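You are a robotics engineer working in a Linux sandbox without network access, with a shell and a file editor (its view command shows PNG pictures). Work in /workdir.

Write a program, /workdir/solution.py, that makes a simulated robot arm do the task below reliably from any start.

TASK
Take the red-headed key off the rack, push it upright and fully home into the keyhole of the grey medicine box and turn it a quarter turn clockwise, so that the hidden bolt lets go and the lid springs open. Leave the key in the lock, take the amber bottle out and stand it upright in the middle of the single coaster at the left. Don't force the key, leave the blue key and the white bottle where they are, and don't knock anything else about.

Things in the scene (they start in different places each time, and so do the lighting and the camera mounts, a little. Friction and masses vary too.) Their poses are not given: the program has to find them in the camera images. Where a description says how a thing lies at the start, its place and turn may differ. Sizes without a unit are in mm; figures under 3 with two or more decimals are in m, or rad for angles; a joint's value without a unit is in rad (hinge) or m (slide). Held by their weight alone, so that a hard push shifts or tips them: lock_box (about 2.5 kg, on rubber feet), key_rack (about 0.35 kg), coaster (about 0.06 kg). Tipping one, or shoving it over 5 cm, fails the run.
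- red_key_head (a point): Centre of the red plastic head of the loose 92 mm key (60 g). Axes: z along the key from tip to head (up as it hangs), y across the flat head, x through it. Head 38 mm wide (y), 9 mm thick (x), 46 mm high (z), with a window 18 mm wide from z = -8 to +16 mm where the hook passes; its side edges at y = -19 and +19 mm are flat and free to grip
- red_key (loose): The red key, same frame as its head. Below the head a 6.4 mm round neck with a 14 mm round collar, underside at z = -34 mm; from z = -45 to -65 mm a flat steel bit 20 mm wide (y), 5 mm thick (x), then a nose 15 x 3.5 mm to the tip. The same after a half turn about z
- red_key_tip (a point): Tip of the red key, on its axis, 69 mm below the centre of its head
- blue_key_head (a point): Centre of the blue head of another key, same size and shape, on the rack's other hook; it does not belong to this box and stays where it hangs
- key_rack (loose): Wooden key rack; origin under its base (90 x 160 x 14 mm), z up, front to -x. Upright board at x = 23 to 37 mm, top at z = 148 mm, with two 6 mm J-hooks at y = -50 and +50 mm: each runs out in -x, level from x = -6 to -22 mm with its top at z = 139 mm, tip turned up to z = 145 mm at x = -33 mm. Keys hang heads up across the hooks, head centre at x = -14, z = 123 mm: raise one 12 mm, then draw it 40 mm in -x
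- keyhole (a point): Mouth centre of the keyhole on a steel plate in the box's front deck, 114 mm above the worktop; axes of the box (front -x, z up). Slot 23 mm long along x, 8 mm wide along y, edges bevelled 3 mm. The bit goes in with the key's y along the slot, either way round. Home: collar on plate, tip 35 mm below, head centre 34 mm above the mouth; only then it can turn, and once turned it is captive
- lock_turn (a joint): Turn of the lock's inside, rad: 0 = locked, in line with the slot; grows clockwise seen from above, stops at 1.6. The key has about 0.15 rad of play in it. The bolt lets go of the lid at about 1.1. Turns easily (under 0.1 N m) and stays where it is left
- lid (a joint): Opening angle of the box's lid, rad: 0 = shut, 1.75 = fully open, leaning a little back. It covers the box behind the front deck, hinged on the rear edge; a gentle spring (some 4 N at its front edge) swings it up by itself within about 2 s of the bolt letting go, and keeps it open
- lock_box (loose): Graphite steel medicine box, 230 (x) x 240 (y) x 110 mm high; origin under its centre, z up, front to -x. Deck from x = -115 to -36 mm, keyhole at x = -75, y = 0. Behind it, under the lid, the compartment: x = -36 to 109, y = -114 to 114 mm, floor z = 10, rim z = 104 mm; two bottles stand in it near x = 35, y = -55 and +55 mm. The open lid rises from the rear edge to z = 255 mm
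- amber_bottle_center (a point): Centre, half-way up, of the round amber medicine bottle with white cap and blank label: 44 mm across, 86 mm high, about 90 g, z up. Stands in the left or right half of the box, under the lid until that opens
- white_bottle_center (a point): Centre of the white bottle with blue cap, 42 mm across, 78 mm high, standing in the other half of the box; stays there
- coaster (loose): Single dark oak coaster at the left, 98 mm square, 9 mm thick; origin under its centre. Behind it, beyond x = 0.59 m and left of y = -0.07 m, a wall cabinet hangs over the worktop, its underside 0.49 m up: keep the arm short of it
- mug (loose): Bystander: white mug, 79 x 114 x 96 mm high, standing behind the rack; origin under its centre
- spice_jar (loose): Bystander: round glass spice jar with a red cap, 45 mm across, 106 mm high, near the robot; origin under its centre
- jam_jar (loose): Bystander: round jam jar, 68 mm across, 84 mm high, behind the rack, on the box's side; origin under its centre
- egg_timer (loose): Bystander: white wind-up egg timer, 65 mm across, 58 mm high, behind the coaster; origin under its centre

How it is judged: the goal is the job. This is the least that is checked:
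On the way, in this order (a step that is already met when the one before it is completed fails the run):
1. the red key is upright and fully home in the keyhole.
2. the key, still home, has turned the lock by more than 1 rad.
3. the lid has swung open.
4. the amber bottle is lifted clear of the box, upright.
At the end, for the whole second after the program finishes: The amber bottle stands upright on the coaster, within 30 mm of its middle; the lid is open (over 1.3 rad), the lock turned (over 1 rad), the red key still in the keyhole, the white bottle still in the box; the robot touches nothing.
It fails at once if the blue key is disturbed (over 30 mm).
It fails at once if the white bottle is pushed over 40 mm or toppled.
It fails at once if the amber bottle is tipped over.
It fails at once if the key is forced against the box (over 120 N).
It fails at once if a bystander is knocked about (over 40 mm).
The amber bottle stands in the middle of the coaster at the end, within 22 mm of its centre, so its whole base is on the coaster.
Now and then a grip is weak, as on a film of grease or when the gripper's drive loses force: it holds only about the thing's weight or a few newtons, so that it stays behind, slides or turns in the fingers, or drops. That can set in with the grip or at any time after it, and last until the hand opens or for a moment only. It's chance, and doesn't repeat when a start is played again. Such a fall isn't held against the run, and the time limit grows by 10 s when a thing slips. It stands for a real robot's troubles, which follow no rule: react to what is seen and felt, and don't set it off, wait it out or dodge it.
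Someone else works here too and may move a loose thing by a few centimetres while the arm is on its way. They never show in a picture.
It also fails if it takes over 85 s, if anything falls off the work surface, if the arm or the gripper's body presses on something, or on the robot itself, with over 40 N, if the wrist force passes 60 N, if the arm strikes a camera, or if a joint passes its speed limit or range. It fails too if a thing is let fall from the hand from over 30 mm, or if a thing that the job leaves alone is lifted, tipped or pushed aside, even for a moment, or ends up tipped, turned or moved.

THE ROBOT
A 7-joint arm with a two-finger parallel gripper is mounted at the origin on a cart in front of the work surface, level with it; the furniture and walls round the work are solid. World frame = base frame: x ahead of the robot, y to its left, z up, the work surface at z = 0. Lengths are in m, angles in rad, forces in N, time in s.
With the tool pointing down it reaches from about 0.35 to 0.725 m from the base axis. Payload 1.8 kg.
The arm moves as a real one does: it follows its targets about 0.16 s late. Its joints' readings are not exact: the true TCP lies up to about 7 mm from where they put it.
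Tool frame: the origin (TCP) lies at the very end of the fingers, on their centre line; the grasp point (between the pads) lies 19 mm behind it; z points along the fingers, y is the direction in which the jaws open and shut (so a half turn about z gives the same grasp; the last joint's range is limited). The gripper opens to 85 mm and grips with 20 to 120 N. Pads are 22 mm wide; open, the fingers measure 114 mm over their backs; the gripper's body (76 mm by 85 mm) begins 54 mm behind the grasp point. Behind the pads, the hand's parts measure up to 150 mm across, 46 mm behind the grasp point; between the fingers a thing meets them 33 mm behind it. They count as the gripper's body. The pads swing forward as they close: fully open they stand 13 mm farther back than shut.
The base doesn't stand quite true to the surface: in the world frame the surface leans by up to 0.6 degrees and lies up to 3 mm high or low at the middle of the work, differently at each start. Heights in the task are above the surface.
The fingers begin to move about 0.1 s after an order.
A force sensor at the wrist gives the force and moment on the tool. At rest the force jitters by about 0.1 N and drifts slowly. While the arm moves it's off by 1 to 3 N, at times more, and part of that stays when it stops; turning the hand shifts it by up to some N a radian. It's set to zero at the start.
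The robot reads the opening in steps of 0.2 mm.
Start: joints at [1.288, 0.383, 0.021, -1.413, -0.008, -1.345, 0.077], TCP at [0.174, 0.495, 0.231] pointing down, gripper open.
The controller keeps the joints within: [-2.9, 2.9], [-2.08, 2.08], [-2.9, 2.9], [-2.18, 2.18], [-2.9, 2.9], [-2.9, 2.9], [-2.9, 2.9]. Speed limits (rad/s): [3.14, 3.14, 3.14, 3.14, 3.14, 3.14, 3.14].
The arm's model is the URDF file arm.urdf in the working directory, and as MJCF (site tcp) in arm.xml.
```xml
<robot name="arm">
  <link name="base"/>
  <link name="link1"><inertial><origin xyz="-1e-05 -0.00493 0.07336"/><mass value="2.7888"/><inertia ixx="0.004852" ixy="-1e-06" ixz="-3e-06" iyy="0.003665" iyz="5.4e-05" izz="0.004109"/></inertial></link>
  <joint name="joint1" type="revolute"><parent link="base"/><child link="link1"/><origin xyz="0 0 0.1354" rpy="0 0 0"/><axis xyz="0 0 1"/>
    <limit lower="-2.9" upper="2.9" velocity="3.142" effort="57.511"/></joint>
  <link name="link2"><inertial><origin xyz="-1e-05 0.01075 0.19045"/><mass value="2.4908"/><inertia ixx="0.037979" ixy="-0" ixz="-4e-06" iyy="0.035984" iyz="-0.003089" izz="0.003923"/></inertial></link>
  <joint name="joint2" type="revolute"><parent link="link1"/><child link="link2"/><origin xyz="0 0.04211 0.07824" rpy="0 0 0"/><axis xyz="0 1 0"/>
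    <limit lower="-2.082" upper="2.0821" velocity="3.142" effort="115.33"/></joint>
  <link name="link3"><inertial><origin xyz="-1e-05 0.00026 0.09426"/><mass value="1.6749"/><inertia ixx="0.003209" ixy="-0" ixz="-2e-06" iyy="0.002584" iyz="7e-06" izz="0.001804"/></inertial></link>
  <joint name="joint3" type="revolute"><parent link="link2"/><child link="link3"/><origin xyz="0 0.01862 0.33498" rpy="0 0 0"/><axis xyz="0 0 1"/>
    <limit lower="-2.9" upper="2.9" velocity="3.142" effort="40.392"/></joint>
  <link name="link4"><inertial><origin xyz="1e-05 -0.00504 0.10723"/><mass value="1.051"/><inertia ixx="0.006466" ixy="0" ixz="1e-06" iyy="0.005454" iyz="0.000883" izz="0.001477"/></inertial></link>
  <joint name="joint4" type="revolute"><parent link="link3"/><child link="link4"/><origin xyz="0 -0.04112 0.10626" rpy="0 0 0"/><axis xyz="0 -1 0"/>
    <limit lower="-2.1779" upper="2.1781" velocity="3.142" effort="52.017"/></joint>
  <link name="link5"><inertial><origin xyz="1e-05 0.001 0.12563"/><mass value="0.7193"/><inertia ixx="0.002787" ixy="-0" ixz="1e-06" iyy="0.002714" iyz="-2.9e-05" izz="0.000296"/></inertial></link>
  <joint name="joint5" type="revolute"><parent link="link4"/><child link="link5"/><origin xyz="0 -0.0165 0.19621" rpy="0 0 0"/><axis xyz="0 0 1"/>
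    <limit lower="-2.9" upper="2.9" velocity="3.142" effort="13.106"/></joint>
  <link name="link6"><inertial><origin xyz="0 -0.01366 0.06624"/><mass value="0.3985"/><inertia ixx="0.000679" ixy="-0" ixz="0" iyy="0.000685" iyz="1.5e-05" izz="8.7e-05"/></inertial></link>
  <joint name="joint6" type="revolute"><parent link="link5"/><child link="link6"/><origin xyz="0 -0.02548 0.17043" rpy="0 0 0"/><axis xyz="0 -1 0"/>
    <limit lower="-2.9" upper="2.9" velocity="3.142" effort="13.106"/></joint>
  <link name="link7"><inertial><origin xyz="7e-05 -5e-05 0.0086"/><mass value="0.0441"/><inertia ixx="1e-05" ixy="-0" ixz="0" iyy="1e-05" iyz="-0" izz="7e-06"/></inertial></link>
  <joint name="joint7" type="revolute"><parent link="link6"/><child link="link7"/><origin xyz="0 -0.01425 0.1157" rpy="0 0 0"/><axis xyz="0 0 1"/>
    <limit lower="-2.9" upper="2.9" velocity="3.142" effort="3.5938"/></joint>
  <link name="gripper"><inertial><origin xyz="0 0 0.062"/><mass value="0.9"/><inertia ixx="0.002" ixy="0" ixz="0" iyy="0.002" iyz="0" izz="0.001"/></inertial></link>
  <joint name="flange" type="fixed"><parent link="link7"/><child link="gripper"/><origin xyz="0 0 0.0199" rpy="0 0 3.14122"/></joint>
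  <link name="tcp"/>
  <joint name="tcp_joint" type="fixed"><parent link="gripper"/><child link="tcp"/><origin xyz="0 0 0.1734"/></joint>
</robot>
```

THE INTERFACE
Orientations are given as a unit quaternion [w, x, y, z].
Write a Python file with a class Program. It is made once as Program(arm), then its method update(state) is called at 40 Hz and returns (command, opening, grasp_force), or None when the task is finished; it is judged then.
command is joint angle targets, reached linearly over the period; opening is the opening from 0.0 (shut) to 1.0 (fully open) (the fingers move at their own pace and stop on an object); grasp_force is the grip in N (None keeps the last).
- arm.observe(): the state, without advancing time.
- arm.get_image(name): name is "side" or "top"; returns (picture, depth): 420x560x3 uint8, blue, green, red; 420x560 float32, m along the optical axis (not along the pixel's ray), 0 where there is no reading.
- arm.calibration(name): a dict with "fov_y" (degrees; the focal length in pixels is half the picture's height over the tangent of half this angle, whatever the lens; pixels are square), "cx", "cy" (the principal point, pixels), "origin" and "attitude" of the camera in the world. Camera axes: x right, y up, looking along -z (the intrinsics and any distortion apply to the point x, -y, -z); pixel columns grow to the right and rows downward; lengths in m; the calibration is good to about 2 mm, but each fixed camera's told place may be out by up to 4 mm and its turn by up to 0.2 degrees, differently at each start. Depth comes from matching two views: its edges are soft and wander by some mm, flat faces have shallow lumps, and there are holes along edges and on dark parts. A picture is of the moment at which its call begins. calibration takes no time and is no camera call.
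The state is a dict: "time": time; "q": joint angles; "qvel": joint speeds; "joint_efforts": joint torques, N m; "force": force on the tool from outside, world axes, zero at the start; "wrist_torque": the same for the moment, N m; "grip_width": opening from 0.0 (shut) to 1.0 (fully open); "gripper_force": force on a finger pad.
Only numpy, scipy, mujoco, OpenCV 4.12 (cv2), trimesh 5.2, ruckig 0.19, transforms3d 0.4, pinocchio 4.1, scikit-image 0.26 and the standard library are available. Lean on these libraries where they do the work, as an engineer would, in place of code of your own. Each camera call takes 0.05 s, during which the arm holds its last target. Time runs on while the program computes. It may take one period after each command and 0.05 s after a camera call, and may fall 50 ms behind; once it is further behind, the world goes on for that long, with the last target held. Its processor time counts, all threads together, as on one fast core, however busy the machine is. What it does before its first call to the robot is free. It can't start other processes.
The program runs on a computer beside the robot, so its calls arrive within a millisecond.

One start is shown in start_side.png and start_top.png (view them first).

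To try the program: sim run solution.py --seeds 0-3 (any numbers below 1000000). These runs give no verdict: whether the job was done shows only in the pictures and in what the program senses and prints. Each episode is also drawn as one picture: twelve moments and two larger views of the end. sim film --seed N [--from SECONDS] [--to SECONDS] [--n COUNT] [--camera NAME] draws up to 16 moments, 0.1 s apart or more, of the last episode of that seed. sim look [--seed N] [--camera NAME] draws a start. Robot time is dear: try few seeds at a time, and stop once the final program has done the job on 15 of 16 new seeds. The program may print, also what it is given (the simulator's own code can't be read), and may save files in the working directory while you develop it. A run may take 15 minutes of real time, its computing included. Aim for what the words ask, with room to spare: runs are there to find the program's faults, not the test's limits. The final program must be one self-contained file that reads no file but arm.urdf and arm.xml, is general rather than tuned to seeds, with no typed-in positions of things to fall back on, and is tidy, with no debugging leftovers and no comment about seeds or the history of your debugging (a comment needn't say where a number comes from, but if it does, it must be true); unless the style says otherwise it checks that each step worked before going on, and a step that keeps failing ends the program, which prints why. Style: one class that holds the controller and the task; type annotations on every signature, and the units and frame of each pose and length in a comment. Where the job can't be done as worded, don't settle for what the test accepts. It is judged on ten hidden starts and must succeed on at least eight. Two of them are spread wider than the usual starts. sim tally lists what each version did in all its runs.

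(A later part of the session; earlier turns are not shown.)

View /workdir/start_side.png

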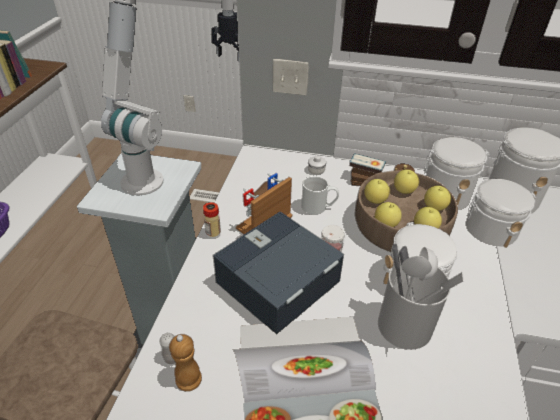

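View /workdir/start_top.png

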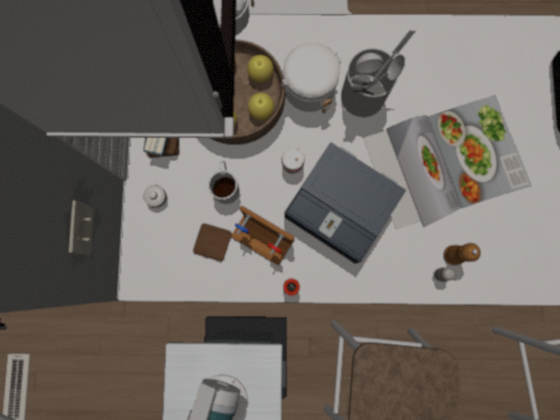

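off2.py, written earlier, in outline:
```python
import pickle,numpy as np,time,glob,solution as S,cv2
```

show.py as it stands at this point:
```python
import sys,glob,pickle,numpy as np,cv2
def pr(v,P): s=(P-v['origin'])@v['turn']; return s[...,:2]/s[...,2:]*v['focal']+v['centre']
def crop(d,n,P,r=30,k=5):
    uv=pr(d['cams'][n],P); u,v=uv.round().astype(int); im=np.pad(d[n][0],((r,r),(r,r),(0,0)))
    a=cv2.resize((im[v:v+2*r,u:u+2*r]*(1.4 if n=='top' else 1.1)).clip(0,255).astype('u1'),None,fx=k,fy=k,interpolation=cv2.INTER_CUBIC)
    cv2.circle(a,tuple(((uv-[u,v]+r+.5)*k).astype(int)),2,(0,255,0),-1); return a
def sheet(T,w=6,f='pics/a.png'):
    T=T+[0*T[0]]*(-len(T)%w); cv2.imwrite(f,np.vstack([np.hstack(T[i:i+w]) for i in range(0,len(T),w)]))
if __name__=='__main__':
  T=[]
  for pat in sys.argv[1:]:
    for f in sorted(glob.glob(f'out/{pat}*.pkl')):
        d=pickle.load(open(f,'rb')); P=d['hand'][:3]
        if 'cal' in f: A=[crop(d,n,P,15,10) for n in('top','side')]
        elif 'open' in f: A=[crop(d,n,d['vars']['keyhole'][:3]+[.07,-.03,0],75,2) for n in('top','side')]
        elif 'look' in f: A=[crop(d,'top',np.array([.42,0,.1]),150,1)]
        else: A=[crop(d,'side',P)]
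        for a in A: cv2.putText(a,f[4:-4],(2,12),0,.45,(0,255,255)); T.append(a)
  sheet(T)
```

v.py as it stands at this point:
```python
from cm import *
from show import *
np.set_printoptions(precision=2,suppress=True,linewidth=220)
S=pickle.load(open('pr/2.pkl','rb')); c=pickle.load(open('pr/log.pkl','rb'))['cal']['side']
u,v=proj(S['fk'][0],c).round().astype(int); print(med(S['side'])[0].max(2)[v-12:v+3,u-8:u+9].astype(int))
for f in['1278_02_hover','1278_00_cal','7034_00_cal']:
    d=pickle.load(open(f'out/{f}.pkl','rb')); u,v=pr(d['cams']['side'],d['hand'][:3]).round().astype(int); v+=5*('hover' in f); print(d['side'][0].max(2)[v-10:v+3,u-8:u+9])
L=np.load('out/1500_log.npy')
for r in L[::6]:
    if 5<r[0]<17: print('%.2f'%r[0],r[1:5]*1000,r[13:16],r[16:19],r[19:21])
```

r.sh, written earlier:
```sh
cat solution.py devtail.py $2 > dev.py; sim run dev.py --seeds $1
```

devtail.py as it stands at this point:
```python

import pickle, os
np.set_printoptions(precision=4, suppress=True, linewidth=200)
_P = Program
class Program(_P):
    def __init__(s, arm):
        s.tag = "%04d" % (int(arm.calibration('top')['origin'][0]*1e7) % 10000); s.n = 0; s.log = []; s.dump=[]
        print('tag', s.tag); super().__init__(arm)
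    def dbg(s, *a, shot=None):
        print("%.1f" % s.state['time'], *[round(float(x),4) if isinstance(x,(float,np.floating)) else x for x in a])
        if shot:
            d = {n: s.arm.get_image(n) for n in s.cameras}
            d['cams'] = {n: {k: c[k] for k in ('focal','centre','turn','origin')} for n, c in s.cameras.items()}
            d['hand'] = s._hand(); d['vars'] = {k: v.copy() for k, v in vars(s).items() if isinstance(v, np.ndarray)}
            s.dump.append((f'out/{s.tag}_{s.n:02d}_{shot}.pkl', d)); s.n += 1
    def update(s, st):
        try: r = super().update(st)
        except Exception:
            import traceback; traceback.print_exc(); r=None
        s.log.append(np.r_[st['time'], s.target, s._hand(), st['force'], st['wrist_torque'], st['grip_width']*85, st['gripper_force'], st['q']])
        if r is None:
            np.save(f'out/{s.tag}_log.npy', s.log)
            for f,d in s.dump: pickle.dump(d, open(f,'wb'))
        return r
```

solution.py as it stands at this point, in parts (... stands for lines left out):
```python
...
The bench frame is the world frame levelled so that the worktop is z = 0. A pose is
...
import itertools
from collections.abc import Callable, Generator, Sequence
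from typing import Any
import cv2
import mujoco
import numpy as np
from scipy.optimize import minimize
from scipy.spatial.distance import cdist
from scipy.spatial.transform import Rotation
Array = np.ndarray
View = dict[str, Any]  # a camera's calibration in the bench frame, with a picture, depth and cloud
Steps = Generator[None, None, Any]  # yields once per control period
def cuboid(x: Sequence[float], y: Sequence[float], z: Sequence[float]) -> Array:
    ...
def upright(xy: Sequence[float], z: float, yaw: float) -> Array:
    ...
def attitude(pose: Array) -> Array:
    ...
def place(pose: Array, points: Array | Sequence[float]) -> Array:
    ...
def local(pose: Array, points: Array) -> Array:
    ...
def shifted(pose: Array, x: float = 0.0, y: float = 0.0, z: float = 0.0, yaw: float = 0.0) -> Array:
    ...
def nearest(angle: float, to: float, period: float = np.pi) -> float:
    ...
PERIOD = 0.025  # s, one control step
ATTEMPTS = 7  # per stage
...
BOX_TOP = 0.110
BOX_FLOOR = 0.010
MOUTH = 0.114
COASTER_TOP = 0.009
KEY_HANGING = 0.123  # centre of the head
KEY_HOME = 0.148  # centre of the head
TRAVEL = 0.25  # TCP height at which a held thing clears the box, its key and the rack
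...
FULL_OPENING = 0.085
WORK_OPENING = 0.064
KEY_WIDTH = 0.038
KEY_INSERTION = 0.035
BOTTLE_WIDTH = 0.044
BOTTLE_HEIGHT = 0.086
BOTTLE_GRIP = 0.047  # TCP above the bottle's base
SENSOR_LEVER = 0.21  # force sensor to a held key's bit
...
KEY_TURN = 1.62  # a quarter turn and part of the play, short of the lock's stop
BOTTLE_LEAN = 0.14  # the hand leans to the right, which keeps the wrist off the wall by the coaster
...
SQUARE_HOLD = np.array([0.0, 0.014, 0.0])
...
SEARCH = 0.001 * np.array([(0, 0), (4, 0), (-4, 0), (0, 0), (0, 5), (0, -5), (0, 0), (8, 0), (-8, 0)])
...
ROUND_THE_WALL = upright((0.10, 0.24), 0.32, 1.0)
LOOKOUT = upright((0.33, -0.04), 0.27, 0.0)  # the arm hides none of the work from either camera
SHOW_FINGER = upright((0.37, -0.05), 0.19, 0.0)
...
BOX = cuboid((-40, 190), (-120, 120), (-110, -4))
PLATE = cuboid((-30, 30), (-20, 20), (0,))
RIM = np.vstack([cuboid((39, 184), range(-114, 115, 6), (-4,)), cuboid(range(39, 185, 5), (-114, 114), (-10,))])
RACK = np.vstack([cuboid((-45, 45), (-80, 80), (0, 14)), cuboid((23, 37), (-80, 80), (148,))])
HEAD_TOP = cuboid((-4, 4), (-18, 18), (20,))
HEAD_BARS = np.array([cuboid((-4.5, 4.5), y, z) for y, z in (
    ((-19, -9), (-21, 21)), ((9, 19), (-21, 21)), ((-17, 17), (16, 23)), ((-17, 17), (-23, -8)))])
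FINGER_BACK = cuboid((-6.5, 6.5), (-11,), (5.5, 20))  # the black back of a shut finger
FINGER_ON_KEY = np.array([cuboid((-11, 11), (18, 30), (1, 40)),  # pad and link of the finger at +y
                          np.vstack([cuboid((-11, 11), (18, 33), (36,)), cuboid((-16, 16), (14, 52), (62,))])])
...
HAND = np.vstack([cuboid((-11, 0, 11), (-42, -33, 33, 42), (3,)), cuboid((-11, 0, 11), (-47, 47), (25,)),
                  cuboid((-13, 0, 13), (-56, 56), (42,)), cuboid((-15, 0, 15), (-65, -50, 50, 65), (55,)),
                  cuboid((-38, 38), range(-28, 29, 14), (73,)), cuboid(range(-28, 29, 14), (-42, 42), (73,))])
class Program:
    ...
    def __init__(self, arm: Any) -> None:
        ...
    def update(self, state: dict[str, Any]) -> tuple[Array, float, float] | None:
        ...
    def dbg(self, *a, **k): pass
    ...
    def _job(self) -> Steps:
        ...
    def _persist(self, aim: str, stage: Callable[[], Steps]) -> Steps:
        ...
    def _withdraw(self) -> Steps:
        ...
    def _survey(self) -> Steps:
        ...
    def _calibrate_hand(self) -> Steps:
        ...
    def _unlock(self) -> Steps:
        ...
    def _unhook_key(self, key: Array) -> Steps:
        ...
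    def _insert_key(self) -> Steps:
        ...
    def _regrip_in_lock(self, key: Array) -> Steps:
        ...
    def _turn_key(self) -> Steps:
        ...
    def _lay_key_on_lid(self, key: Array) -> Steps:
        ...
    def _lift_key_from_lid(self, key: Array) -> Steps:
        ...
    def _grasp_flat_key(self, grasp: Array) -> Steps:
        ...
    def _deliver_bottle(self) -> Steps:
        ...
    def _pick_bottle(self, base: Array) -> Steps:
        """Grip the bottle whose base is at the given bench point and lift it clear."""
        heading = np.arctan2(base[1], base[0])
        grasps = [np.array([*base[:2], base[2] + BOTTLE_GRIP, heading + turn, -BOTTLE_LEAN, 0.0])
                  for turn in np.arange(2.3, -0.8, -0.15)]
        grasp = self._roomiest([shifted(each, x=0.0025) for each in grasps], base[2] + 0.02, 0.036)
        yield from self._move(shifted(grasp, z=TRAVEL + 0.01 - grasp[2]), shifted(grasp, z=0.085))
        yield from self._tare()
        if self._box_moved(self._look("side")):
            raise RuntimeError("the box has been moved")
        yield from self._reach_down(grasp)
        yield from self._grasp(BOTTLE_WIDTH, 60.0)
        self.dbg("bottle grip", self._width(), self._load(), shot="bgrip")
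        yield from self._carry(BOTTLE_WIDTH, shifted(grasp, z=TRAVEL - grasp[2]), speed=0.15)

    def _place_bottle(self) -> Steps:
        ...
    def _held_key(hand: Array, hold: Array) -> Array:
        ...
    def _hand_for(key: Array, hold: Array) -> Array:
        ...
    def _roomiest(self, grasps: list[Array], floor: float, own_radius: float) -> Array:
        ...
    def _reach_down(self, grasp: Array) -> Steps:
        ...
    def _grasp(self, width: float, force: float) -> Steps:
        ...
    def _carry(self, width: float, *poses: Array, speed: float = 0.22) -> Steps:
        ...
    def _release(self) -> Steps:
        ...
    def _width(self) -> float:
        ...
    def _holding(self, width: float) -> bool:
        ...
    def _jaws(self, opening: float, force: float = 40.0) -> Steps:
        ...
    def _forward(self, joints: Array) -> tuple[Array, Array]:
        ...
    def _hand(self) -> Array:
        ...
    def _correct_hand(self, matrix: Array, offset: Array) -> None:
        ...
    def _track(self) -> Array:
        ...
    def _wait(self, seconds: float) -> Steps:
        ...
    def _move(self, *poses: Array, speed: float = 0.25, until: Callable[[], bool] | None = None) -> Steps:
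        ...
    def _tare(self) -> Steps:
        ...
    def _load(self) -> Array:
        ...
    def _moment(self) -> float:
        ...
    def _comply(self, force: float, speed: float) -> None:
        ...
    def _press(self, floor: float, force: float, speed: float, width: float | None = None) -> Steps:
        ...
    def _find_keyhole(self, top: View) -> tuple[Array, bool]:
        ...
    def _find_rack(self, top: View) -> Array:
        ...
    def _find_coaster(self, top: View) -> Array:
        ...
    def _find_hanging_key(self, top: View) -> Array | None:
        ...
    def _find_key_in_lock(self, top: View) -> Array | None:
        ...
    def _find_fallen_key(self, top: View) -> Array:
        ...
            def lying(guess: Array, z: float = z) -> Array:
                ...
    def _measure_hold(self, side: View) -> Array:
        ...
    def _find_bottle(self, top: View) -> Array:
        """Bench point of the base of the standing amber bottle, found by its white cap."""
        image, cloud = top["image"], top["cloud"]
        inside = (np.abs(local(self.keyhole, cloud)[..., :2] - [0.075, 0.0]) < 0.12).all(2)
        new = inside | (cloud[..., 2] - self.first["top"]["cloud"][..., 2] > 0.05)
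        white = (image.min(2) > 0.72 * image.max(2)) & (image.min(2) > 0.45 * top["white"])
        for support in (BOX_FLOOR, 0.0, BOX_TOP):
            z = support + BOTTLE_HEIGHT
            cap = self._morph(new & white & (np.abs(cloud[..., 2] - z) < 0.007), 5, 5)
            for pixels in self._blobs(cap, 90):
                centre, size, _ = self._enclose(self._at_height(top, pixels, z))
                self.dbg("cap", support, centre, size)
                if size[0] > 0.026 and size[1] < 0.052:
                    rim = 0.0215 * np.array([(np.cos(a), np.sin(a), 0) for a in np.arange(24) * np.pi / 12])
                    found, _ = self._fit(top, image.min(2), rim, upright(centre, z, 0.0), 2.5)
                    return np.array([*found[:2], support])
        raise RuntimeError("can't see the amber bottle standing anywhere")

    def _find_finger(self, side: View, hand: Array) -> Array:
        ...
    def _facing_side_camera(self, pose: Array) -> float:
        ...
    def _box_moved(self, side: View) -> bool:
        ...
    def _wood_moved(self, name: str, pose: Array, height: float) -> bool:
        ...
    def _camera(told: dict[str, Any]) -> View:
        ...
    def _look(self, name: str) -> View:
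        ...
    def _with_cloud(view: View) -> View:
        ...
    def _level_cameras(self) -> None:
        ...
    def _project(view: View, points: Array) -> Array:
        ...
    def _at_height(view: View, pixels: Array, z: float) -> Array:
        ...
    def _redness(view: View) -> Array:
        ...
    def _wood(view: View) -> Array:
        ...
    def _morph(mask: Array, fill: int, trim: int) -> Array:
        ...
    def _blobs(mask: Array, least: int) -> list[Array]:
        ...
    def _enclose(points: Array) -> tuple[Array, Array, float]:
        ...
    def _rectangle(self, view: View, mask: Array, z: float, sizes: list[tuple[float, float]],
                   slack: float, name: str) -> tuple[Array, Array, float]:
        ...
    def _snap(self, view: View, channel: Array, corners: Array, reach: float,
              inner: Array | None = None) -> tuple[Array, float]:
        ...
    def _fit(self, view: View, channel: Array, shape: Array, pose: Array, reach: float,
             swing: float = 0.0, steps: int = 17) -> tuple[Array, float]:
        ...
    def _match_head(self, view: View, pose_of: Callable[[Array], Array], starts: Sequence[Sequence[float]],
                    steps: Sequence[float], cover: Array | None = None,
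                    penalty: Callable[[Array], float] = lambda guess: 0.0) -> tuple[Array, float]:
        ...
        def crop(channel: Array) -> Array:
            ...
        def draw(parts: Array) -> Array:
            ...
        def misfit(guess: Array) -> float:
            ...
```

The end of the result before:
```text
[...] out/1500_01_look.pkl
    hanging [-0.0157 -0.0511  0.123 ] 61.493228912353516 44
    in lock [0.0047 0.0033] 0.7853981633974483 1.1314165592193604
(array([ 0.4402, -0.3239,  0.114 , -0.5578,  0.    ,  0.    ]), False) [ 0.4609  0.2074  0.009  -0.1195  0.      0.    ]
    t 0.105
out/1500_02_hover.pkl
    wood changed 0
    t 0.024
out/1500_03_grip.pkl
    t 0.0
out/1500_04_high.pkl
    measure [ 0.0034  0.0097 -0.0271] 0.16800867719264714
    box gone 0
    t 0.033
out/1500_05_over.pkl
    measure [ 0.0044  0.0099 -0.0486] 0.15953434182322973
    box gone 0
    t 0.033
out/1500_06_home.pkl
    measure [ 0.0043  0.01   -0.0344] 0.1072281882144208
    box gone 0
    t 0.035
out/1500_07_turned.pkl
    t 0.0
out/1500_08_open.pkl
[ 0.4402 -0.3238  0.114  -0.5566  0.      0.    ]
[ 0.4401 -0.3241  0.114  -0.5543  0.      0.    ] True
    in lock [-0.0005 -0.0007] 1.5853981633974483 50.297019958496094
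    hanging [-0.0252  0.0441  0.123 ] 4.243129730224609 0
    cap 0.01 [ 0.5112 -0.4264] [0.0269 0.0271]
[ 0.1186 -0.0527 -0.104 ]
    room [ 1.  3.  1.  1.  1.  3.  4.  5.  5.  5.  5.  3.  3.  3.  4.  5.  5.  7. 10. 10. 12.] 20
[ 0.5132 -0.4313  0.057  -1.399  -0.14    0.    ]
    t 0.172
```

```bash
cd /workdir; python3 - <<'E'
s=open('solution.py').read()
s=s.replace("- z) < 0.007), 5, 5)","- z) < 0.009), 5, 5)").replace("self._blobs(cap, 90)","self._blobs(cap, 60)").replace("size[0] > 0.026 and","size[0] > 0.018 and").replace("np.arange(2.3, -0.8, -0.15)","np.arange(2.3, -1.1, -0.15)")
open('solution.py','w').write(s)
E
sed -i "s/('focal','centre','turn','origin')/('focal','centre','turn','origin','white')/" devtail.py; mv out out0; mkdir out; sh r.sh 0-3
```

```text
seed 0: ran (54.06 s, 0.11 s of it while the program computed)
  peaks (forces smoothed over 0.04 s; joint_speed as a share of its limit): {'wrist_N': 18.05, 'joint_speed': 0.63}
  printed:
    tag 1278
    0.0 register [0.0027 0.0008] 72.9435
    2.8 survey [ 0.458  -0.3007  0.114  -0.5896] False [ 0.4615 -0.046   0.      0.2032]
    6.8 touch 0.0024 [-0.3467  1.3321  8.7502  0.2292  0.0241  0.0078]
    8.6 finger score 65.7894
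    8.6 finger (0.0037+0.0057j)
    10.6 finger score 78.6052
    10.6 finger (0.0012+0.0062j)
    11.8 survey [ 0.4581 -0.3005  0.114  -0.5869] False [ 0.4618 -0.046   0.      0.1943]
    11.8 in lock [-0.0067 -0.0026] 0.0854 0.9126
    11.8 hanging [-0.0168  0.0464  0.123 ] 57.6084 39
    13.6 wood changed 0
    15.6 grasp 0.0365 79.1026 [0.2969 0.1354 3.9349 0.101  0.0197 0.0006]
    20.9 box gone 0
    20.9 measure [ 0.0033  0.0112 -0.0472] 0.2065
    20.9 hold [ 0.0033  0.0112 -0.0472] try 0.0 0.0
    22.9 pressed True [-0.0001 -0.0002  0.0328  0.0003  0.0016 -0.002 ] [-1.3139  3.1599 16.5124  0.638   0.3455 -0.0117]
    22.9 measure [ 0.0026  0.0114 -0.0593] 0.2268
    22.9 height 0.0329 [ 0.0026  0.0114 -0.0593]
    23.9 box gone 0
    23.9 measure [ 0.0026  0.0115 -0.0591] 0.2142
    23.9 hold [ 0.0026  0.0115 -0.0591] try 0.004 0.0
    27.4 pressed True [ 0.0002 -0.0005 -0.0019  0.0003  0.0013 -0.0061] [-0.4873  3.2354 16.5121  0.5787  0.3349 -0.0186]
    27.4 measure [ 0.0022  0.0113 -0.0578] 0.1584
    27.4 height -0.0021 [ 0.0022  0.0113 -0.0578]
    30.4 turned False [ 2.375  -5.3503  8.7305 -0.1508 -0.1034  0.007 ] 0.0365
    32.8 survey [ 0.4579 -0.3007  0.114  -0.5899] True [ 0.4617 -0.0459  0.      0.2033]
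    32.8 in lock [-0.      0.0002] 1.5854 51.2073
    33.4 survey [ 0.4577 -0.3007  0.114  -0.5824] True [ 0.4618 -0.0463  0.      0.1943]
    33.4 cap 0.01 [ 0.5221 -0.4083] [0.0262 0.0295]
    33.4 bottle [ 0.5245 -0.4099  0.01  ] [ 0.1158 -0.0545 -0.104 ] coaster [0.4171 0.2001] [ 0.1074 -0.6101  0.001 ]
    33.4 room [ 4.  2.  3.  1.  2.  4.  4.  5.  8.  5.  5.  4.  2.  2.  3.  3.  3.  4.  6.  9. 10. 10.  7.] 21
    36.4 box gone 0
    38.9 grasp 0.0407 61.3029 [ 0.4692  0.1799  4.128  -0.0665 -0.046   0.0017]
    38.9 bottle grip 0.0407 [ 0.4692  0.1799  4.128  -0.0665 -0.046   0.0017]
    45.3 above
    45.3 wood changed 0
    49.0 placed True [ 0.0015  0.0008 -0.0007  0.0017 -0.0024 -0.0045] [-2.0293 -1.0275 14.1917  0.2075  0.3634  0.0519]
    52.5 survey [ 0.4577 -0.3007  0.114  -0.5889] True [ 0.4617 -0.0457  0.      0.1961]
    52.5 cap 0.01 [0.419  0.1929] [0.0259 0.029 ]
    52.5 bottle [0.4192 0.1947 0.01  ] [-0.3071  0.3906 -0.104 ] coaster [0.4173 0.1999] [ 0.0019 -0.0052  0.001 ]
    Done at 52.5 s: the box is open and the amber bottle stands on the coaster
seed 1: ran (71.61 s, 0.06 s of it while the program computed)
  peaks (forces smoothed over 0.04 s; joint_speed as a share of its limit): {'wrist_N': 8.69, 'joint_speed': 0.54}
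  printed:
    tag 7034
    0.0 register [-0.0048  0.0051] 71.6324
    2.7 survey [ 0.3909 -0.3531  0.114  -0.1695] False [ 0.4467 -0.0265  0.      0.1659]
    6.5 touch 0.006 [-0.8064  0.5448  8.1231  0.1364  0.1114  0.0024]
    8.2 finger score 63.8148
    8.2 finger (-0.001+0.0103j)
    10.3 finger score 81.5442
    10.3 finger (-0.0035+0.013j)
    11.6 survey [ 0.3908 -0.3533  0.114  -0.176 ] False [ 0.4465 -0.0267  0.      0.1655]
    11.6 in lock [-0.0086  0.0068] 0.0354 0.0477
    11.6 hanging [-0.0152  0.0464  0.123 ] 59.4671 45
    13.3 wood changed 0
    15.3 grasp 0.0374 77.5013 [-0.1342  0.9894  6.2486  0.2546  0.0391 -0.0021]
    19.0 s: the key stayed on its hook
    19.0 trouble
    20.5 survey [ 0.3907 -0.3533  0.114  -0.1754] False [ 0.4472 -0.0273  0.      0.1778]
    20.5 in lock [ 0.0054 -0.0047] 1.0854 0.1998
    20.5 hanging [-0.0106  0.0409  0.123 ] 59.7353 40
    22.3 wood changed 0
    24.3 grasp 0.0369 78.1464 [-1.0277  2.9086  8.5646  0.5645  0.1936 -0.0052]
    27.5 s: the key stayed on its hook
    27.5 trouble
    29.0 survey [ 0.3907 -0.3531  0.114  -0.1755] False [ 0.4475 -0.0339  0.      0.2135]
    29.0 in lock [-0.0023 -0.0031] 0.5854 0.0524
    29.0 hanging [-0.0062  0.041   0.123 ] 64.0572 33
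    30.8 wood changed 0
    32.8 grasp 0.0369 78.3725 [-1.2082  2.4583  6.8234  0.5015  0.2375 -0.0043]
    35.8 s: the key stayed on its hook
    35.8 trouble
    37.3 survey [ 0.3908 -0.3534  0.114  -0.1687] False [ 0.448  -0.0403  0.      0.2573]
    37.3 in lock [0.0043 0.0056] 1.2854 0.1409
    37.3 hanging [-0.0038  0.0404  0.123 ] 62.8309 24
    39.1 wood changed 0
    41.1 grasp 0.0367 78.4362 [-0.705   2.5602  7.3368  0.5218  0.1606 -0.0072]
    44.0 s: the key stayed on its hook
    44.0 trouble
    45.5 survey [ 0.3907 -0.3532  0.114  -0.1719] False [ 0.4491 -0.0463  0.      0.2831]
    45.5 in lock [0.0033 0.0058] 1.4854 0.0739
    45.5 hanging [-0.0032  0.0402  0.123 ] 60.8613 28
    47.3 wood changed 0
    49.3 grasp 0.0367 78.6839 [-0.8048  2.1873  6.9719  0.4399  0.1826  0.0011]
    52.4 s: the key stayed on its hook
    52.4 trouble
    53.9 survey [ 0.3905 -0.3531  0.114  -0.1689] False [ 0.4503 -0.0522  0.      0.3126]
    53.9 in lock [ 0.0072 -0.0025] 0.9854 0.1191
    53.9 hanging [-0.002  0.042  0.123] 57.322 28
    55.8 wood changed 0
    57.8 grasp 0.0367 79.5558 [-1.9119  1.4796  4.8327  0.3297  0.3312  0.0031]
    60.6 s: the key stayed on its hook
    60.6 trouble
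    62.2 survey [ 0.3911 -0.3532  0.114  -0.1688] False [ 0.4512 -0.0555  0.      0.3339]
    62.2 in lock [0.0038 0.0023] 0.4354 0.1518
    62.2 hanging [-0.0017  0.0429  0.123 ] 53.9237 33
    63.9 wood changed 0
    65.9 grasp 0.0367 79.6755 [-1.6328  0.4354  3.1291  0.2017  0.2115  0.0108]
    69.0 s: the key stayed on its hook
    69.0 trouble
    Stopped at 70.3 s: could not unlock the box: the key stayed on its hook
seed 2: ran (69.8 s)
  peaks (forces smoothed over 0.04 s; joint_speed as a share of its limit): {'wrist_N': 19.61, 'joint_speed': 0.71}; upsets: ['coaster was moved 19 mm at 43.3 s']
  printed:
    tag 1500
    0.0 register [ 0.0004 -0.0007] 66.5645
    2.7 survey [ 0.4402 -0.3239  0.114  -0.5544] False [ 0.4675  0.0034  0.     -0.1759]
    6.7 touch 0.0029 [-0.4549  1.1987  8.8927  0.2585  0.0421  0.008 ]
    8.6 finger score 67.9307
    8.6 finger (0.0038+0.0056j)
    10.6 finger score 65.1117
    10.6 finger (0.0003+0.0087j)
    11.9 survey [ 0.4402 -0.3238  0.114  -0.559 ] False [ 0.4676  0.0031  0.     -0.1766]
    11.9 in lock [-0.008  -0.0037] 0.0854 0.8181
    11.9 hanging [-0.0163 -0.0506  0.123 ] 62.5432 42
    13.7 wood changed 0
    15.7 grasp 0.0365 79.5919 [ 0.0827  0.6307  2.9521  0.055  -0.0006 -0.0171]
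    20.9 box gone 0
    20.9 measure [ 0.0024  0.0109 -0.0098] 0.193
    20.9 hold [ 0.0024  0.0109 -0.0098] try 0.0 0.0
    24.6 pressed True [ 0.0005  0.0017 -0.0019  0.0031  0.0037 -0.0018] [-1.6122  4.6005 17.8913  0.9119  0.3452 -0.0203]
    24.6 measure [ 0.0019  0.011  -0.0259] 0.1128
    24.6 height -0.0019 [ 0.0019  0.011  -0.0259]
    27.6 turned False [-1.851   0.5079 10.7097  0.1082 -0.0823  0.0598] 0.0365
    30.1 survey [ 0.4401 -0.324   0.114  -0.5521] True [ 0.4678  0.0032  0.     -0.1766]
    30.1 in lock [-0.0002  0.001 ] 1.5354 52.0177
    30.6 survey [ 0.4402 -0.324   0.114  -0.5562] True [ 0.4674  0.0033  0.     -0.1875]
    30.6 cap 0.01 [ 0.5111 -0.429 ] [0.0269 0.027 ]
    30.6 bottle [ 0.5129 -0.4312  0.01  ] [ 0.1184 -0.0526 -0.104 ] coaster [0.4608 0.2073] [ 0.0521 -0.6386  0.001 ]
    30.6 room [ 3.  2.  2.  1.  2.  3.  4.  4.  7.  5.  5.  5.  3.  3.  5.  5.  5.  6.  9. 10. 11.  6.  4.] 20
    33.6 box gone 0
    36.1 grasp 0.0405 60.8012 [ 0.599   0.4271  3.7614 -0.0645 -0.0551 -0.    ]
    36.1 bottle grip 0.0405 [ 0.599   0.4271  3.7614 -0.0645 -0.0551 -0.    ]
    42.5 above
    42.5 wood changed 0
    46.2 placed True [ 0.0016  0.0009 -0.0016  0.0034 -0.0025 -0.005 ] [-1.486  -0.3833 11.8712  0.2128  0.2356  0.0341]
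    49.7 survey [ 0.4403 -0.3239  0.114  -0.556 ] True [ 0.4674  0.0033  0.     -0.1875]
    49.7 cap 0.01 [0.4615 0.199 ] [0.0239 0.0271]
    49.7 bottle [0.4623 0.1993 0.01  ] [-0.2574  0.456  -0.104 ] coaster [0.4775 0.1984] [-0.0152  0.0009  0.001 ]
    49.7 room [15. 15. 15. 15. 15. 15. 15. 15. 15. 15. 15. 15. 15. 15. 15. 15. 15. 15. 15. 15. 15. 15. 15.] 0
    53.4 box gone 0
    55.9 grasp 0.0399 59.9436 [ 0.3116  0.2481  7.5731  0.1246  0.1523 -0.0087]
    55.9 bottle grip 0.0399 [ 0.3116  0.2481  7.5731  0.1246  0.1523 -0.0087]
    61.1 above
    61.1 wood changed 0
    64.7 placed True [ 0.0016  0.0007  0.0016  0.0004 -0.0022 -0.0045] [-1.6066 -0.8229 12.6724  0.204   0.3922  0.0603]
    68.2 survey [ 0.4403 -0.3241  0.114  -0.5528] True [ 0.4676  0.0034  0.     -0.1725]
    68.2 cap 0.01 [0.4799 0.1925] [0.0292 0.0298]
    68.2 bottle [0.4797 0.1941 0.01  ] [-0.2385  0.4617 -0.104 ] coaster [0.4773 0.1982] [ 0.0025 -0.0041  0.001 ]
    Done at 68.2 s: the box is open and the amber bottle stands on the coaster
seed 3: ran (52.83 s)
  peaks (forces smoothed over 0.04 s; joint_speed as a share of its limit): {'wrist_N': 21.14, 'joint_speed': 0.64}; upsets: ['coaster was moved 25 mm at 12.8 s']
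  printed:
    tag 0753
    0.0 register [-0.0018 -0.0056] 73.997
    2.7 survey [ 0.3847 -0.3719  0.114  -0.3351] False [ 0.4871  0.0252  0.     -0.2749]
    6.7 touch 0.0043 [-0.5872  1.4458  9.3777  0.2701  0.0549 -0.0034]
    8.4 finger score 67.8074
    8.4 finger (0.0011+0.002j)
    10.6 finger score 77.9295
    10.6 finger (-0.0011+0.0044j)
    11.8 survey [ 0.3848 -0.372   0.114  -0.3372] False [ 0.4886  0.0249  0.     -0.2509]
    11.8 in lock [0.0074 0.008 ] 0.4854 1.5656
    11.8 hanging [-0.0167  0.0458  0.123 ] 57.615 36
    13.8 wood changed 0
    15.8 grasp 0.0371 78.3177 [ 0.676   0.1415  3.5486  0.0482 -0.0435  0.0126]
    21.8 box gone 0
    21.8 measure [ 0.0021  0.0083 -0.0329] 0.2114
    21.8 hold [ 0.0021  0.0083 -0.0329] try 0.0 0.0
    23.8 pressed True [-0.0001 -0.0005  0.0326  0.0023  0.0041 -0.0019] [-2.3116  3.8049 17.8756  0.8652  0.5381 -0.0201]
    23.8 measure [ 0.0026  0.0072 -0.052 ] 0.214
    23.8 height 0.0314 [ 0.0026  0.0072 -0.052 ]
    24.8 box gone 0
    24.8 measure [ 0.0018  0.0077 -0.0489] 0.1905
    24.8 hold [ 0.0018  0.0077 -0.0489] try 0.004 0.0
    28.1 pressed True [-0.0002 -0.0005 -0.0026 -0.0004  0.0024 -0.0023] [-2.4134  5.124  20.2121  0.9943  0.545  -0.0176]
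    28.1 measure [ 0.0018  0.0077 -0.0498] 0.1025
    28.1 height -0.0026 [ 0.0018  0.0077 -0.0498]
    31.0 turned False [ 0.7191 -1.4521  7.9351 -0.2062 -0.1874  0.0532] 0.0365
    33.6 survey [ 0.3848 -0.372   0.114  -0.331 ] True [ 0.487   0.0233  0.     -0.2354]
    33.6 in lock [-0.0002  0.0005] 1.5854 63.2303
    34.2 survey [ 0.3845 -0.3719  0.114  -0.3309] True [ 0.4875  0.0231  0.     -0.2274]
    34.2 cap 0.01 [ 0.5034 -0.3554] [0.029  0.0321]
    34.2 bottle [ 0.5049 -0.3557  0.01  ] [ 0.1086  0.0544 -0.104 ] coaster [0.4022 0.2171] [ 0.1028 -0.5729  0.001 ]
    34.2 room [ 7.  5.  4.  5.  3.  2.  3.  6.  9. 10.  6.  4.  3.  3.  3.  2.  2.  3.  5.  5.  5.  4.  2.] 9
    36.9 box gone 0
    39.4 grasp 0.0405 61.1529 [ 0.1702  0.5285  6.2703  0.0804 -0.1695  0.0124]
    39.4 bottle grip 0.0405 [ 0.1702  0.5285  6.2703  0.0804 -0.1695  0.0124]
    44.2 above
    44.2 wood changed 0
    47.8 placed True [ 0.0017  0.0012  0.0019  0.0024 -0.0026 -0.0052] [-2.168  -1.3493 16.1627  0.2151  0.3876  0.0543]
    51.2 survey [ 0.3846 -0.3721  0.114  -0.3333] True [ 0.4879  0.0233  0.     -0.2213]
    51.2 cap 0.01 [0.4    0.2069] [0.0262 0.032 ]
    51.2 bottle [0.4019 0.2109 0.01  ] [-0.1744  0.5566 -0.104 ] coaster [0.402  0.2172] [-0.0001 -0.0063  0.001 ]
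    Done at 51.2 s: the box is open and the amber bottle stands on the coaster
seed 0 drawn, picture: /workdir/pics/film_15_0.png
seed 1 drawn, picture: /workdir/pics/film_15_1.png
seed 2 drawn, picture: /workdir/pics/film_15_2.png
seed 3 drawn, picture: /workdir/pics/film_15_3.png
4 run
```

```bash
cd /workdir; cat > v.py <<'E'
from off2 import *
from show import sheet
T=[]
def tile(V,P,pts,r=14,k=10):
    u,v=S.Program._project(V,P).round().astype(int); a=cv2.resize(V['image'][v-r:v+r,u-r:u+r].astype('u1'),None,fx=k,fy=k,interpolation=cv2.INTER_CUBIC)
    for Q,c in pts:
        for q in S.Program._project(V,Q.reshape(-1,3)): cv2.circle(a,tuple(((q-[u,v]+r+.5)*k).astype(int)),2,c,-1)
    return a
for f in sorted(glob.glob('out/*cal.pkl')):
    p,V=load(f); V=V['side']; h=p._hand(); p.dbg=lambda *a:0; s=p._find_finger(V,h); h2=h.copy(); h2[:3]=s
    C=S.cuboid((-11,11),(-7.5,7.5),(0,16)); sh,sc=p._snap(V,-V['image'].max(2),S.place(h,C),7,C[:,2]>0); full=p._at_height(V,p._project(V,h[:3])+sh,h[2])
    print(f,s-h[:3],full-h[:3],S.local(h2,full),round(sc))
    T.append(tile(V,h[:3],[(S.place(h2,S.FINGER_BACK),(0,255,0)),(S.place(h2,C),(0,0,255))]))
for t in('1278','1500','0753'):
    f=sorted(glob.glob(f'out/{t}*look.pkl'))[3]; p,V=load(f); p.surveyed=load(sorted(glob.glob(f'out/{t}*look.pkl'))[0])[1]
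    k=S.upright(p.keyhole[:2],.148,p.keyhole[3]); V=V['side']
    T.append(tile(V,k[:3],[(S.place(k,S.HEAD_BARS),(0,255,0))]))
    f=sorted(glob.glob(f'out/{t}*home.pkl'))[-1]; p,V=load(f);V=V['side']; k=S.upright(p.keyhole[:2],.148,p.keyhole[3]+np.pi/2)
    print(t,'hand at home vs keyhole (key frame)',S.local(k,p._hand()[:3]))
    T.append(tile(V,k[:3],[(S.place(k,S.HEAD_BARS),(0,255,0))]))
sheet(T)
E
python3 v.py
```

View /workdir/pics/a.png

```text
out/0753_01_cal.pkl [0.0007 0.0019 0.    ] [-0.0003  0.0028  0.    ] [-0.0006  0.0012 -0.    ] 101
out/0753_02_cal.pkl [-0.0011  0.0044 -0.    ] [-0.0022  0.0043 -0.    ] [-0.0012  0.0001  0.    ] 108
out/1278_01_cal.pkl [0.0034 0.0057 0.    ] [0.0034 0.0072 0.    ] [ 0.0004  0.0015 -0.    ] 86
out/1278_02_cal.pkl [0.0008 0.0067 0.    ] [-0.0011  0.009   0.    ] [-0.0013  0.0028  0.    ] 93
out/1500_01_cal.pkl [0.0038 0.0056 0.    ] [0.0035 0.0071 0.    ] [ 0.0002  0.0015 -0.    ] 93
out/1500_02_cal.pkl [0.0003 0.0087 0.    ] [-0.0004  0.0092 -0.    ] [-0.0005  0.0007  0.    ] 95
out/7034_01_cal.pkl [-0.0007  0.0104  0.    ] [-0.0004  0.0127  0.    ] [ 0.0011  0.0021 -0.    ] 54
out/7034_02_cal.pkl [-0.0033  0.0125  0.    ] [-0.0052  0.0128 -0.    ] [-0.0017  0.0008  0.    ] 94
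1278 hand at home vs keyhole (key frame) [ 0.0004 -0.0004 -0.0132]
1500 hand at home vs keyhole (key frame) [-0.0008  0.0004 -0.0129]
0753 hand at home vs keyhole (key frame) [ 0.0013  0.     -0.0102]
```

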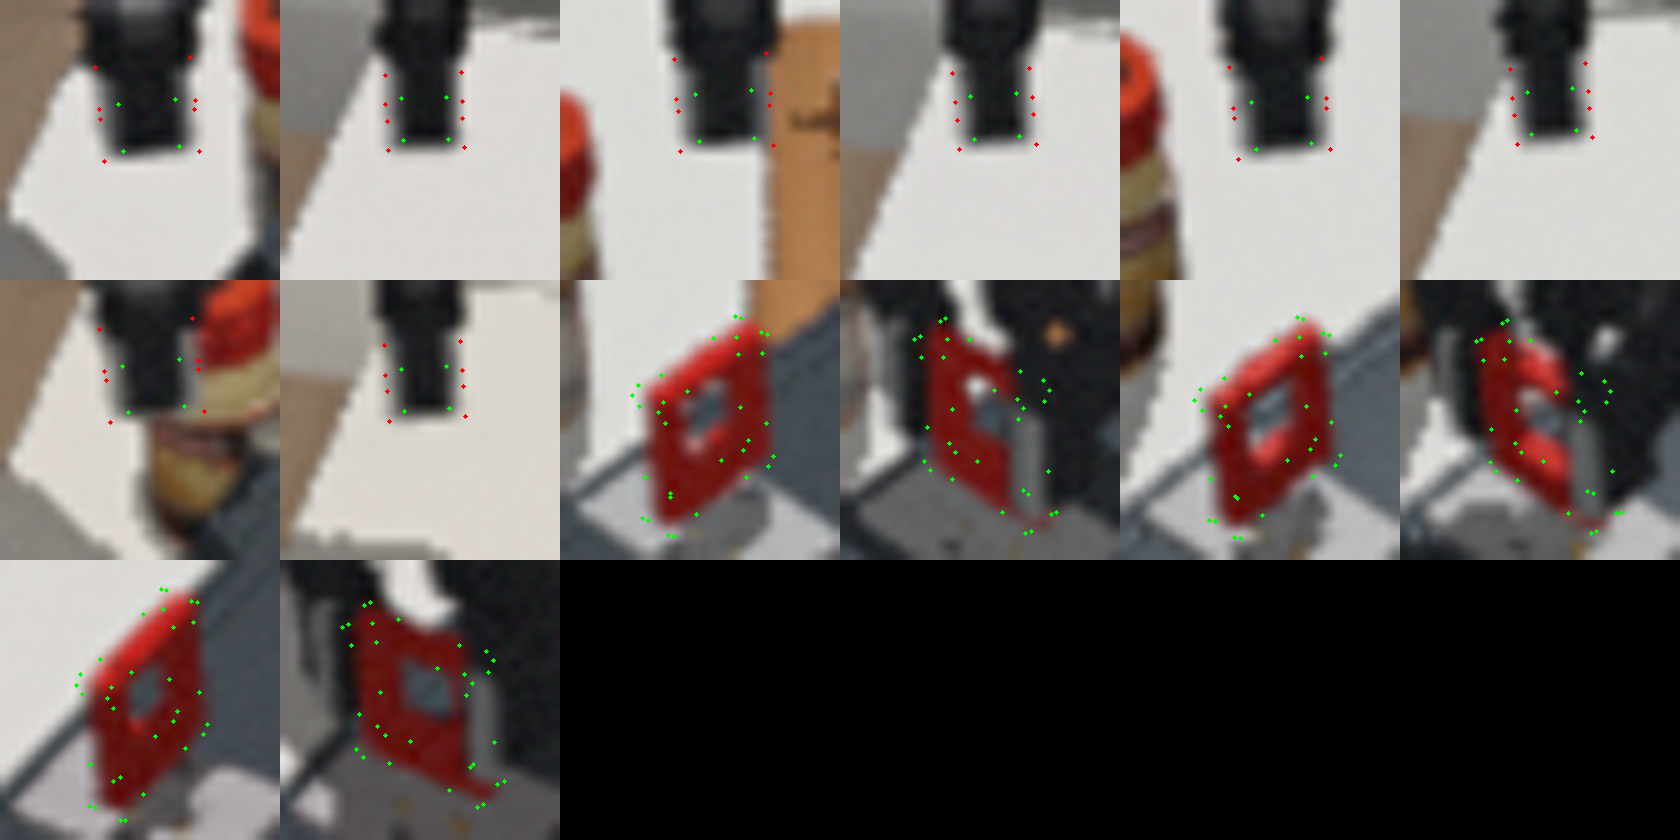

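```bash
cd /workdir; cat > v.py <<'E'
from off2 import *
from show import sheet
BT=S.cuboid((23,37),(-80,80),(148,))
for f in sorted(glob.glob('out/*look.pkl')):
    p,V=load(f); t=V['top']; p.dbg=lambda *a:0
    if f[4:8]=='7034' and int(f[9:11])>3: continue
    w=t['image'][...,2]-t['image'][...,0]
    r,sc=p._fit(t,w,BT,p.rack,3,.1,21); red=p._redness(t)
    b,g,rr=cv2.split(t['image']); blue=np.clip(b-rr-10,0,None); o=[]
    for ch in(red,blue):
        k,s=max((p._fit(t,ch,S.HEAD_TOP,S.shifted(r,-.014,y,.123),4) for y in(-.05,.05)),key=lambda x:x[1]); o+=[S.local(r,k[:3])[:2]*1000] if s>20 else []
    print(f,r[:4],(r-p.rack)[:4],round(sc),o)
T=[]
for f in ['1278_09_home','1500_05_home','0753_07_home']+[x[4:-4] for x in sorted(glob.glob('out/*hold.pkl'))]:
    f=sorted(glob.glob(f'out/{f[:4]}*home.pkl'))[-1] if 'home' in f else f'out/{f}.pkl'
    p,V=load(f);V=V['side']; h=p._hand(); k=p._held_key(h,S.SQUARE_HOLD); r=16;K=10
    u,v=p._project(V,k[:3]).round().astype(int)
    for im in (V['image']*1.6,np.dstack([p._redness(V)*2.5]*3)):
        a=cv2.resize(im[v-r:v+r,u-r:u+r].clip(0,255).astype('u1'),None,fx=K,fy=K,interpolation=cv2.INTER_CUBIC)
        n=np.sign(S.local(h,V['origin'])[1])
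        for parts,c in((S.place(k,S.HEAD_BARS),(0,255,0)),(S.place(h,S.FINGER_ON_KEY*[1,n,1]),(255,255,0))):
            for q in p._project(V,parts): cv2.polylines(a,[cv2.convexHull(((q-[u,v]+r+.5)*K).astype('i4'))],True,c)
        T.append(a)
sheet(T)
E
python3 v.py
```

View /workdir/pics/a.png

```text
out/0753_00_look.pkl [ 0.4839  0.021   0.     -0.2349] [-0.0032 -0.0043  0.      0.04  ] 27 [array([-12.1486,  51.2587]), array([-12.4625, -48.5729])]
out/0753_03_look.pkl [ 0.4837  0.0212  0.     -0.2409] [-0.0049 -0.0037  0.      0.01  ] 28 [array([-12.0977,  51.0173]), array([-12.0448, -49.2567])]
out/0753_09_look.pkl [ 0.4827  0.019   0.     -0.2154] [-0.0043 -0.0043  0.      0.02  ] 29 [array([-12.4349, -48.6037])]
out/0753_10_look.pkl [ 0.4828  0.0191  0.     -0.2174] [-0.0046 -0.004   0.      0.01  ] 29 [array([-12.4377, -48.6005])]
out/0753_14_look.pkl [ 0.4827  0.0185  0.     -0.2113] [-0.0052 -0.0048  0.      0.01  ] 28 [array([-12.7841, -48.1579])]
out/1278_00_look.pkl [ 0.4582 -0.0477  0.      0.1932] [-0.0033 -0.0017  0.     -0.01  ] 27 [array([-12.7245,  47.1978]), array([-13.0325, -51.7339])]
out/1278_03_look.pkl [ 0.4585 -0.0494  0.      0.1943] [-0.0033 -0.0034  0.      0.    ] 27 [array([-12.642 ,  48.9849]), array([-12.9487, -49.94  ])]
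out/1278_09_look.pkl [ 0.4586 -0.0499  0.      0.1933] [-0.0031 -0.0039  0.     -0.01  ] 28 [array([-12.9009, -49.6892])]
out/1278_10_look.pkl [ 0.4595 -0.0525  0.      0.1943] [-0.0022 -0.0062  0.      0.    ] 28 [array([-13.3752, -46.7542])]
out/1278_14_look.pkl [ 0.4584 -0.0485  0.      0.1961] [-0.0033 -0.0028  0.      0.    ] 28 [array([-13.1426, -50.9401])]
out/1500_00_look.pkl [ 0.4638  0.0021  0.     -0.1859] [-0.0037 -0.0014  0.     -0.01  ] 33 [array([-12.2866, -49.1857]), array([-13.1082,  49.368 ])]
out/1500_03_look.pkl [ 0.4636  0.0026  0.     -0.1766] [-0.004  -0.0005  0.      0.    ] 34 [array([-12.4978, -49.4987]), array([-12.2664,  48.9764])]
out/1500_07_look.pkl [ 0.4637  0.0022  0.     -0.1766] [-0.004  -0.0011  0.      0.    ] 36 [array([-12.5998,  49.4467])]
out/1500_08_look.pkl [ 0.4636  0.0017  0.     -0.1775] [-0.0038 -0.0016  0.      0.01  ] 35 [array([-12.6376,  49.7047])]
out/1500_12_look.pkl [ 0.4636  0.0017  0.     -0.1775] [-0.0038 -0.0016  0.      0.01  ] 35 [array([-12.6376,  49.7047])]
out/1500_16_look.pkl [ 0.4639  0.0029  0.     -0.1825] [-0.0037 -0.0005  0.     -0.01  ] 35 [array([-12.7347,  48.6399])]
out/7034_00_look.pkl [ 0.4442 -0.0279  0.      0.1659] [-0.0025 -0.0014  0.      0.    ] 27 [array([-12.6676,  47.46  ]), array([-13.4344, -51.1338])]
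out/7034_03_look.pkl [ 0.4439 -0.0286  0.      0.1755] [-0.0025 -0.0019  0.      0.01  ] 27 [array([-11.699 ,  48.5529]), array([-13.4996, -50.0954])]
```

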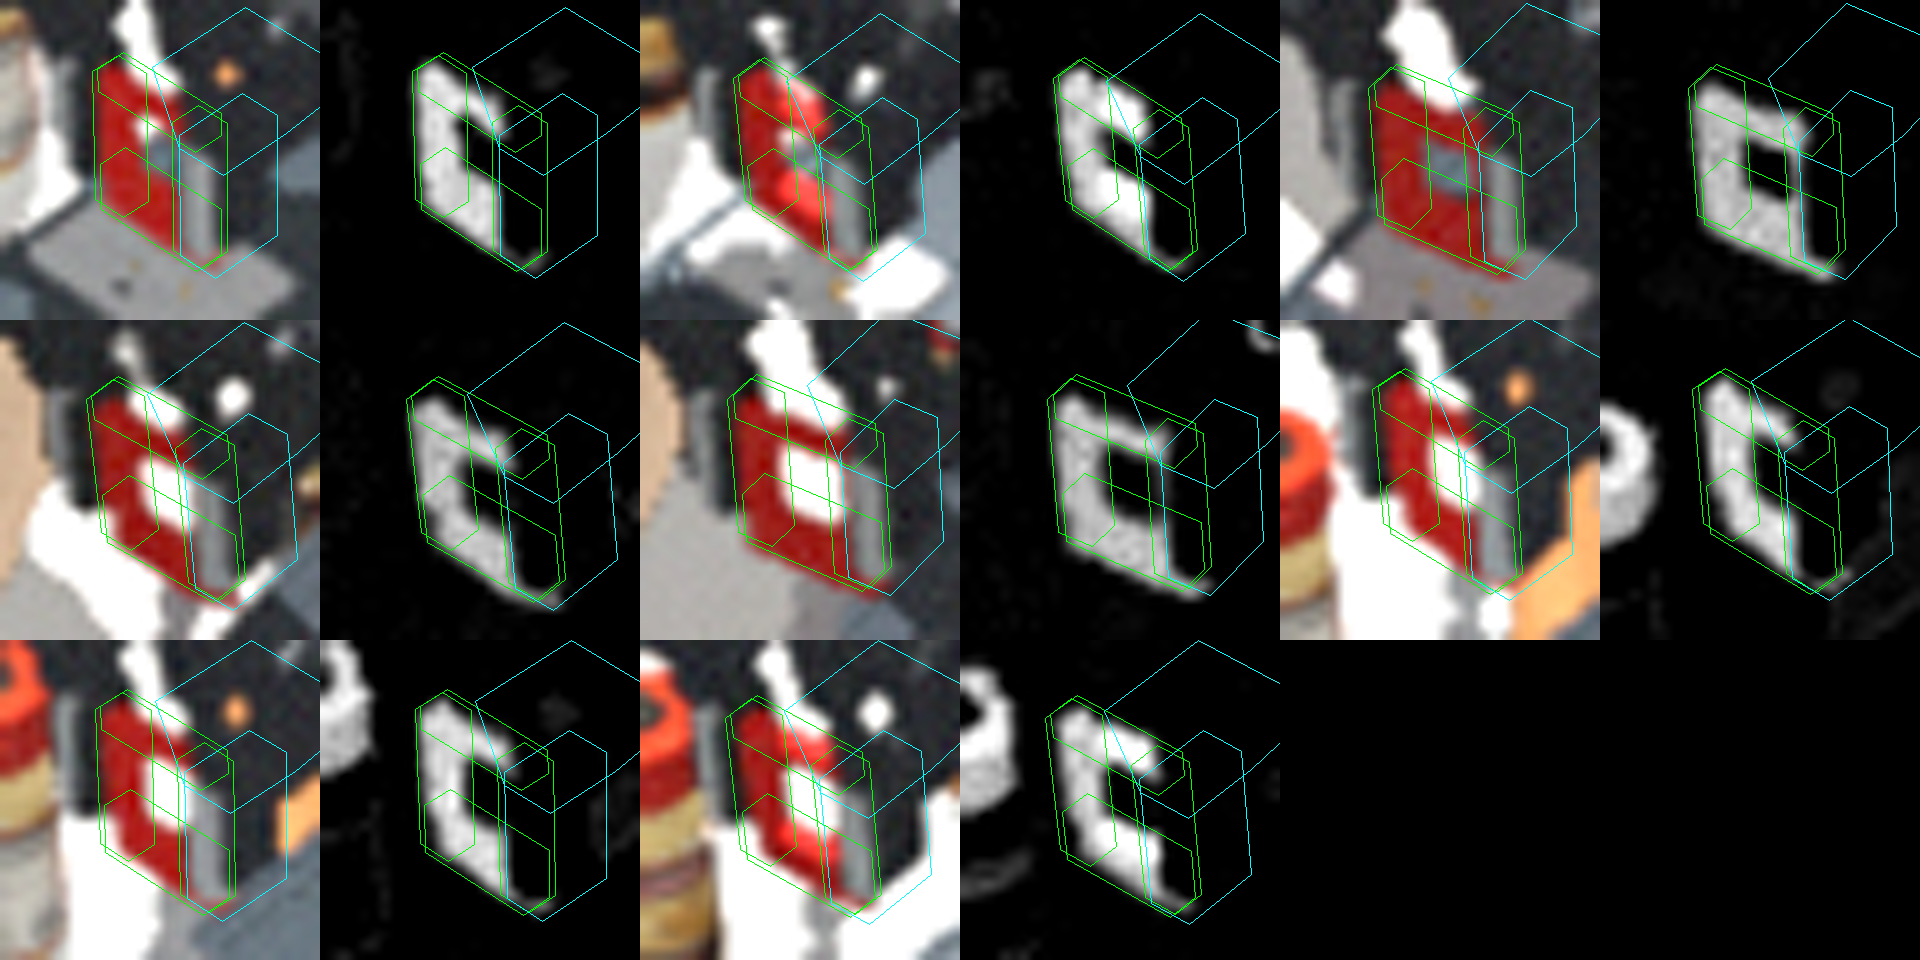

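```bash
cd /workdir; cat > v.py <<'E'
from off2 import *
F=[sorted(glob.glob(f'out/{t}*home.pkl'))[-1] for t in('1278','1500','0753')]+sorted(glob.glob('out/*hold.pkl'))
L=[]
for f in F:
    p,V=load(f); p.surveyed=load(sorted(glob.glob(f'out/{f[4:8]}*look.pkl'))[0])[1]; p.dbg=lambda *a:0; L.append((p,V['side']))
K=[]
for t in('1278','1500','0753'):
    p,V=load(sorted(glob.glob(f'out/{t}*look.pkl'))[3]); K.append((p,V['side']))
for x,e,c in[(4.5,0,2),(3.5,0,2),(3.5,.5,2),(3,.5,2),(3,1,1),(4,1,1),(2.5,.5,1),(3.5,1,3)]:
    S.HEAD_BARS=np.array([S.cuboid((-x,x),y,z) for y,z in(((-19+e,-9-e),(-23+c+e,23-c-e)),((9+e,19-e),(-23+c+e,23-c-e)),((-19+c+e,19-c-e),(16+e,23-e)),((-19+c+e,19-c-e),(-23+e,-8-e)))])
    R=[]
    for p,V in L:
        h=p._hand(); fg=S.place(h,S.FINGER_ON_KEY*[1,np.sign(S.local(h,V['origin'])[1]),1])
        g,m=p._match_head(V,lambda g:p._held_key(h,g),[(.001,.013,.01)],(.002,.002,.05),fg); R.append([*(g*1000),m*100])
    R=np.array(R); print(x,e,c,R.mean(0).round(1),R.std(0).round(1))
    if (x,e)==(3.5,.5): print(R.round(1))
E
python3 v.py
```

```text
4.5 0 2 [  2.6  10.1 -52.4  16.5] [ 1.1  1.5 24.7  3.9]
3.5 0 2 [  1.6  10.1 -60.2  10.3] [ 1.   1.6 11.3  3. ]
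3.5 0.5 2 [  1.2  10.6 -42.8   8.1] [ 1.1  1.5 12.3  2.5]
[[  0.6  12.4 -44.7   7.5]
 [  0.   12.7 -26.7   4.9]
 [  0.3   9.1 -38.6   4. ]
 [  0.4   9.  -49.4  10.6]
 [  1.    8.4 -24.2   9.7]
 [  3.   11.1 -58.6   8.4]
 [  1.4  11.6 -59.6  11.6]
 [  2.8  10.8 -41.    8.2]]
3 0.5 2 [  0.7  11.1 -40.1   6. ] [ 1.1  1.5 16.2  1.8]
3 1 1 [  0.5  11.2 -28.8   4.7] [ 1.   1.5 13.6  1.4]
4 1 1 [  1.2  10.9 -38.6   8.7] [1.  1.6 7.1 2.7]
2.5 0.5 1 [  0.5  11.1 -30.1   4.5] [ 1.   1.7 15.1  1.2]
3.5 1 3 [  0.5  11.6 -25.5   6.4] [ 1.   1.6 10.9  2. ]
```

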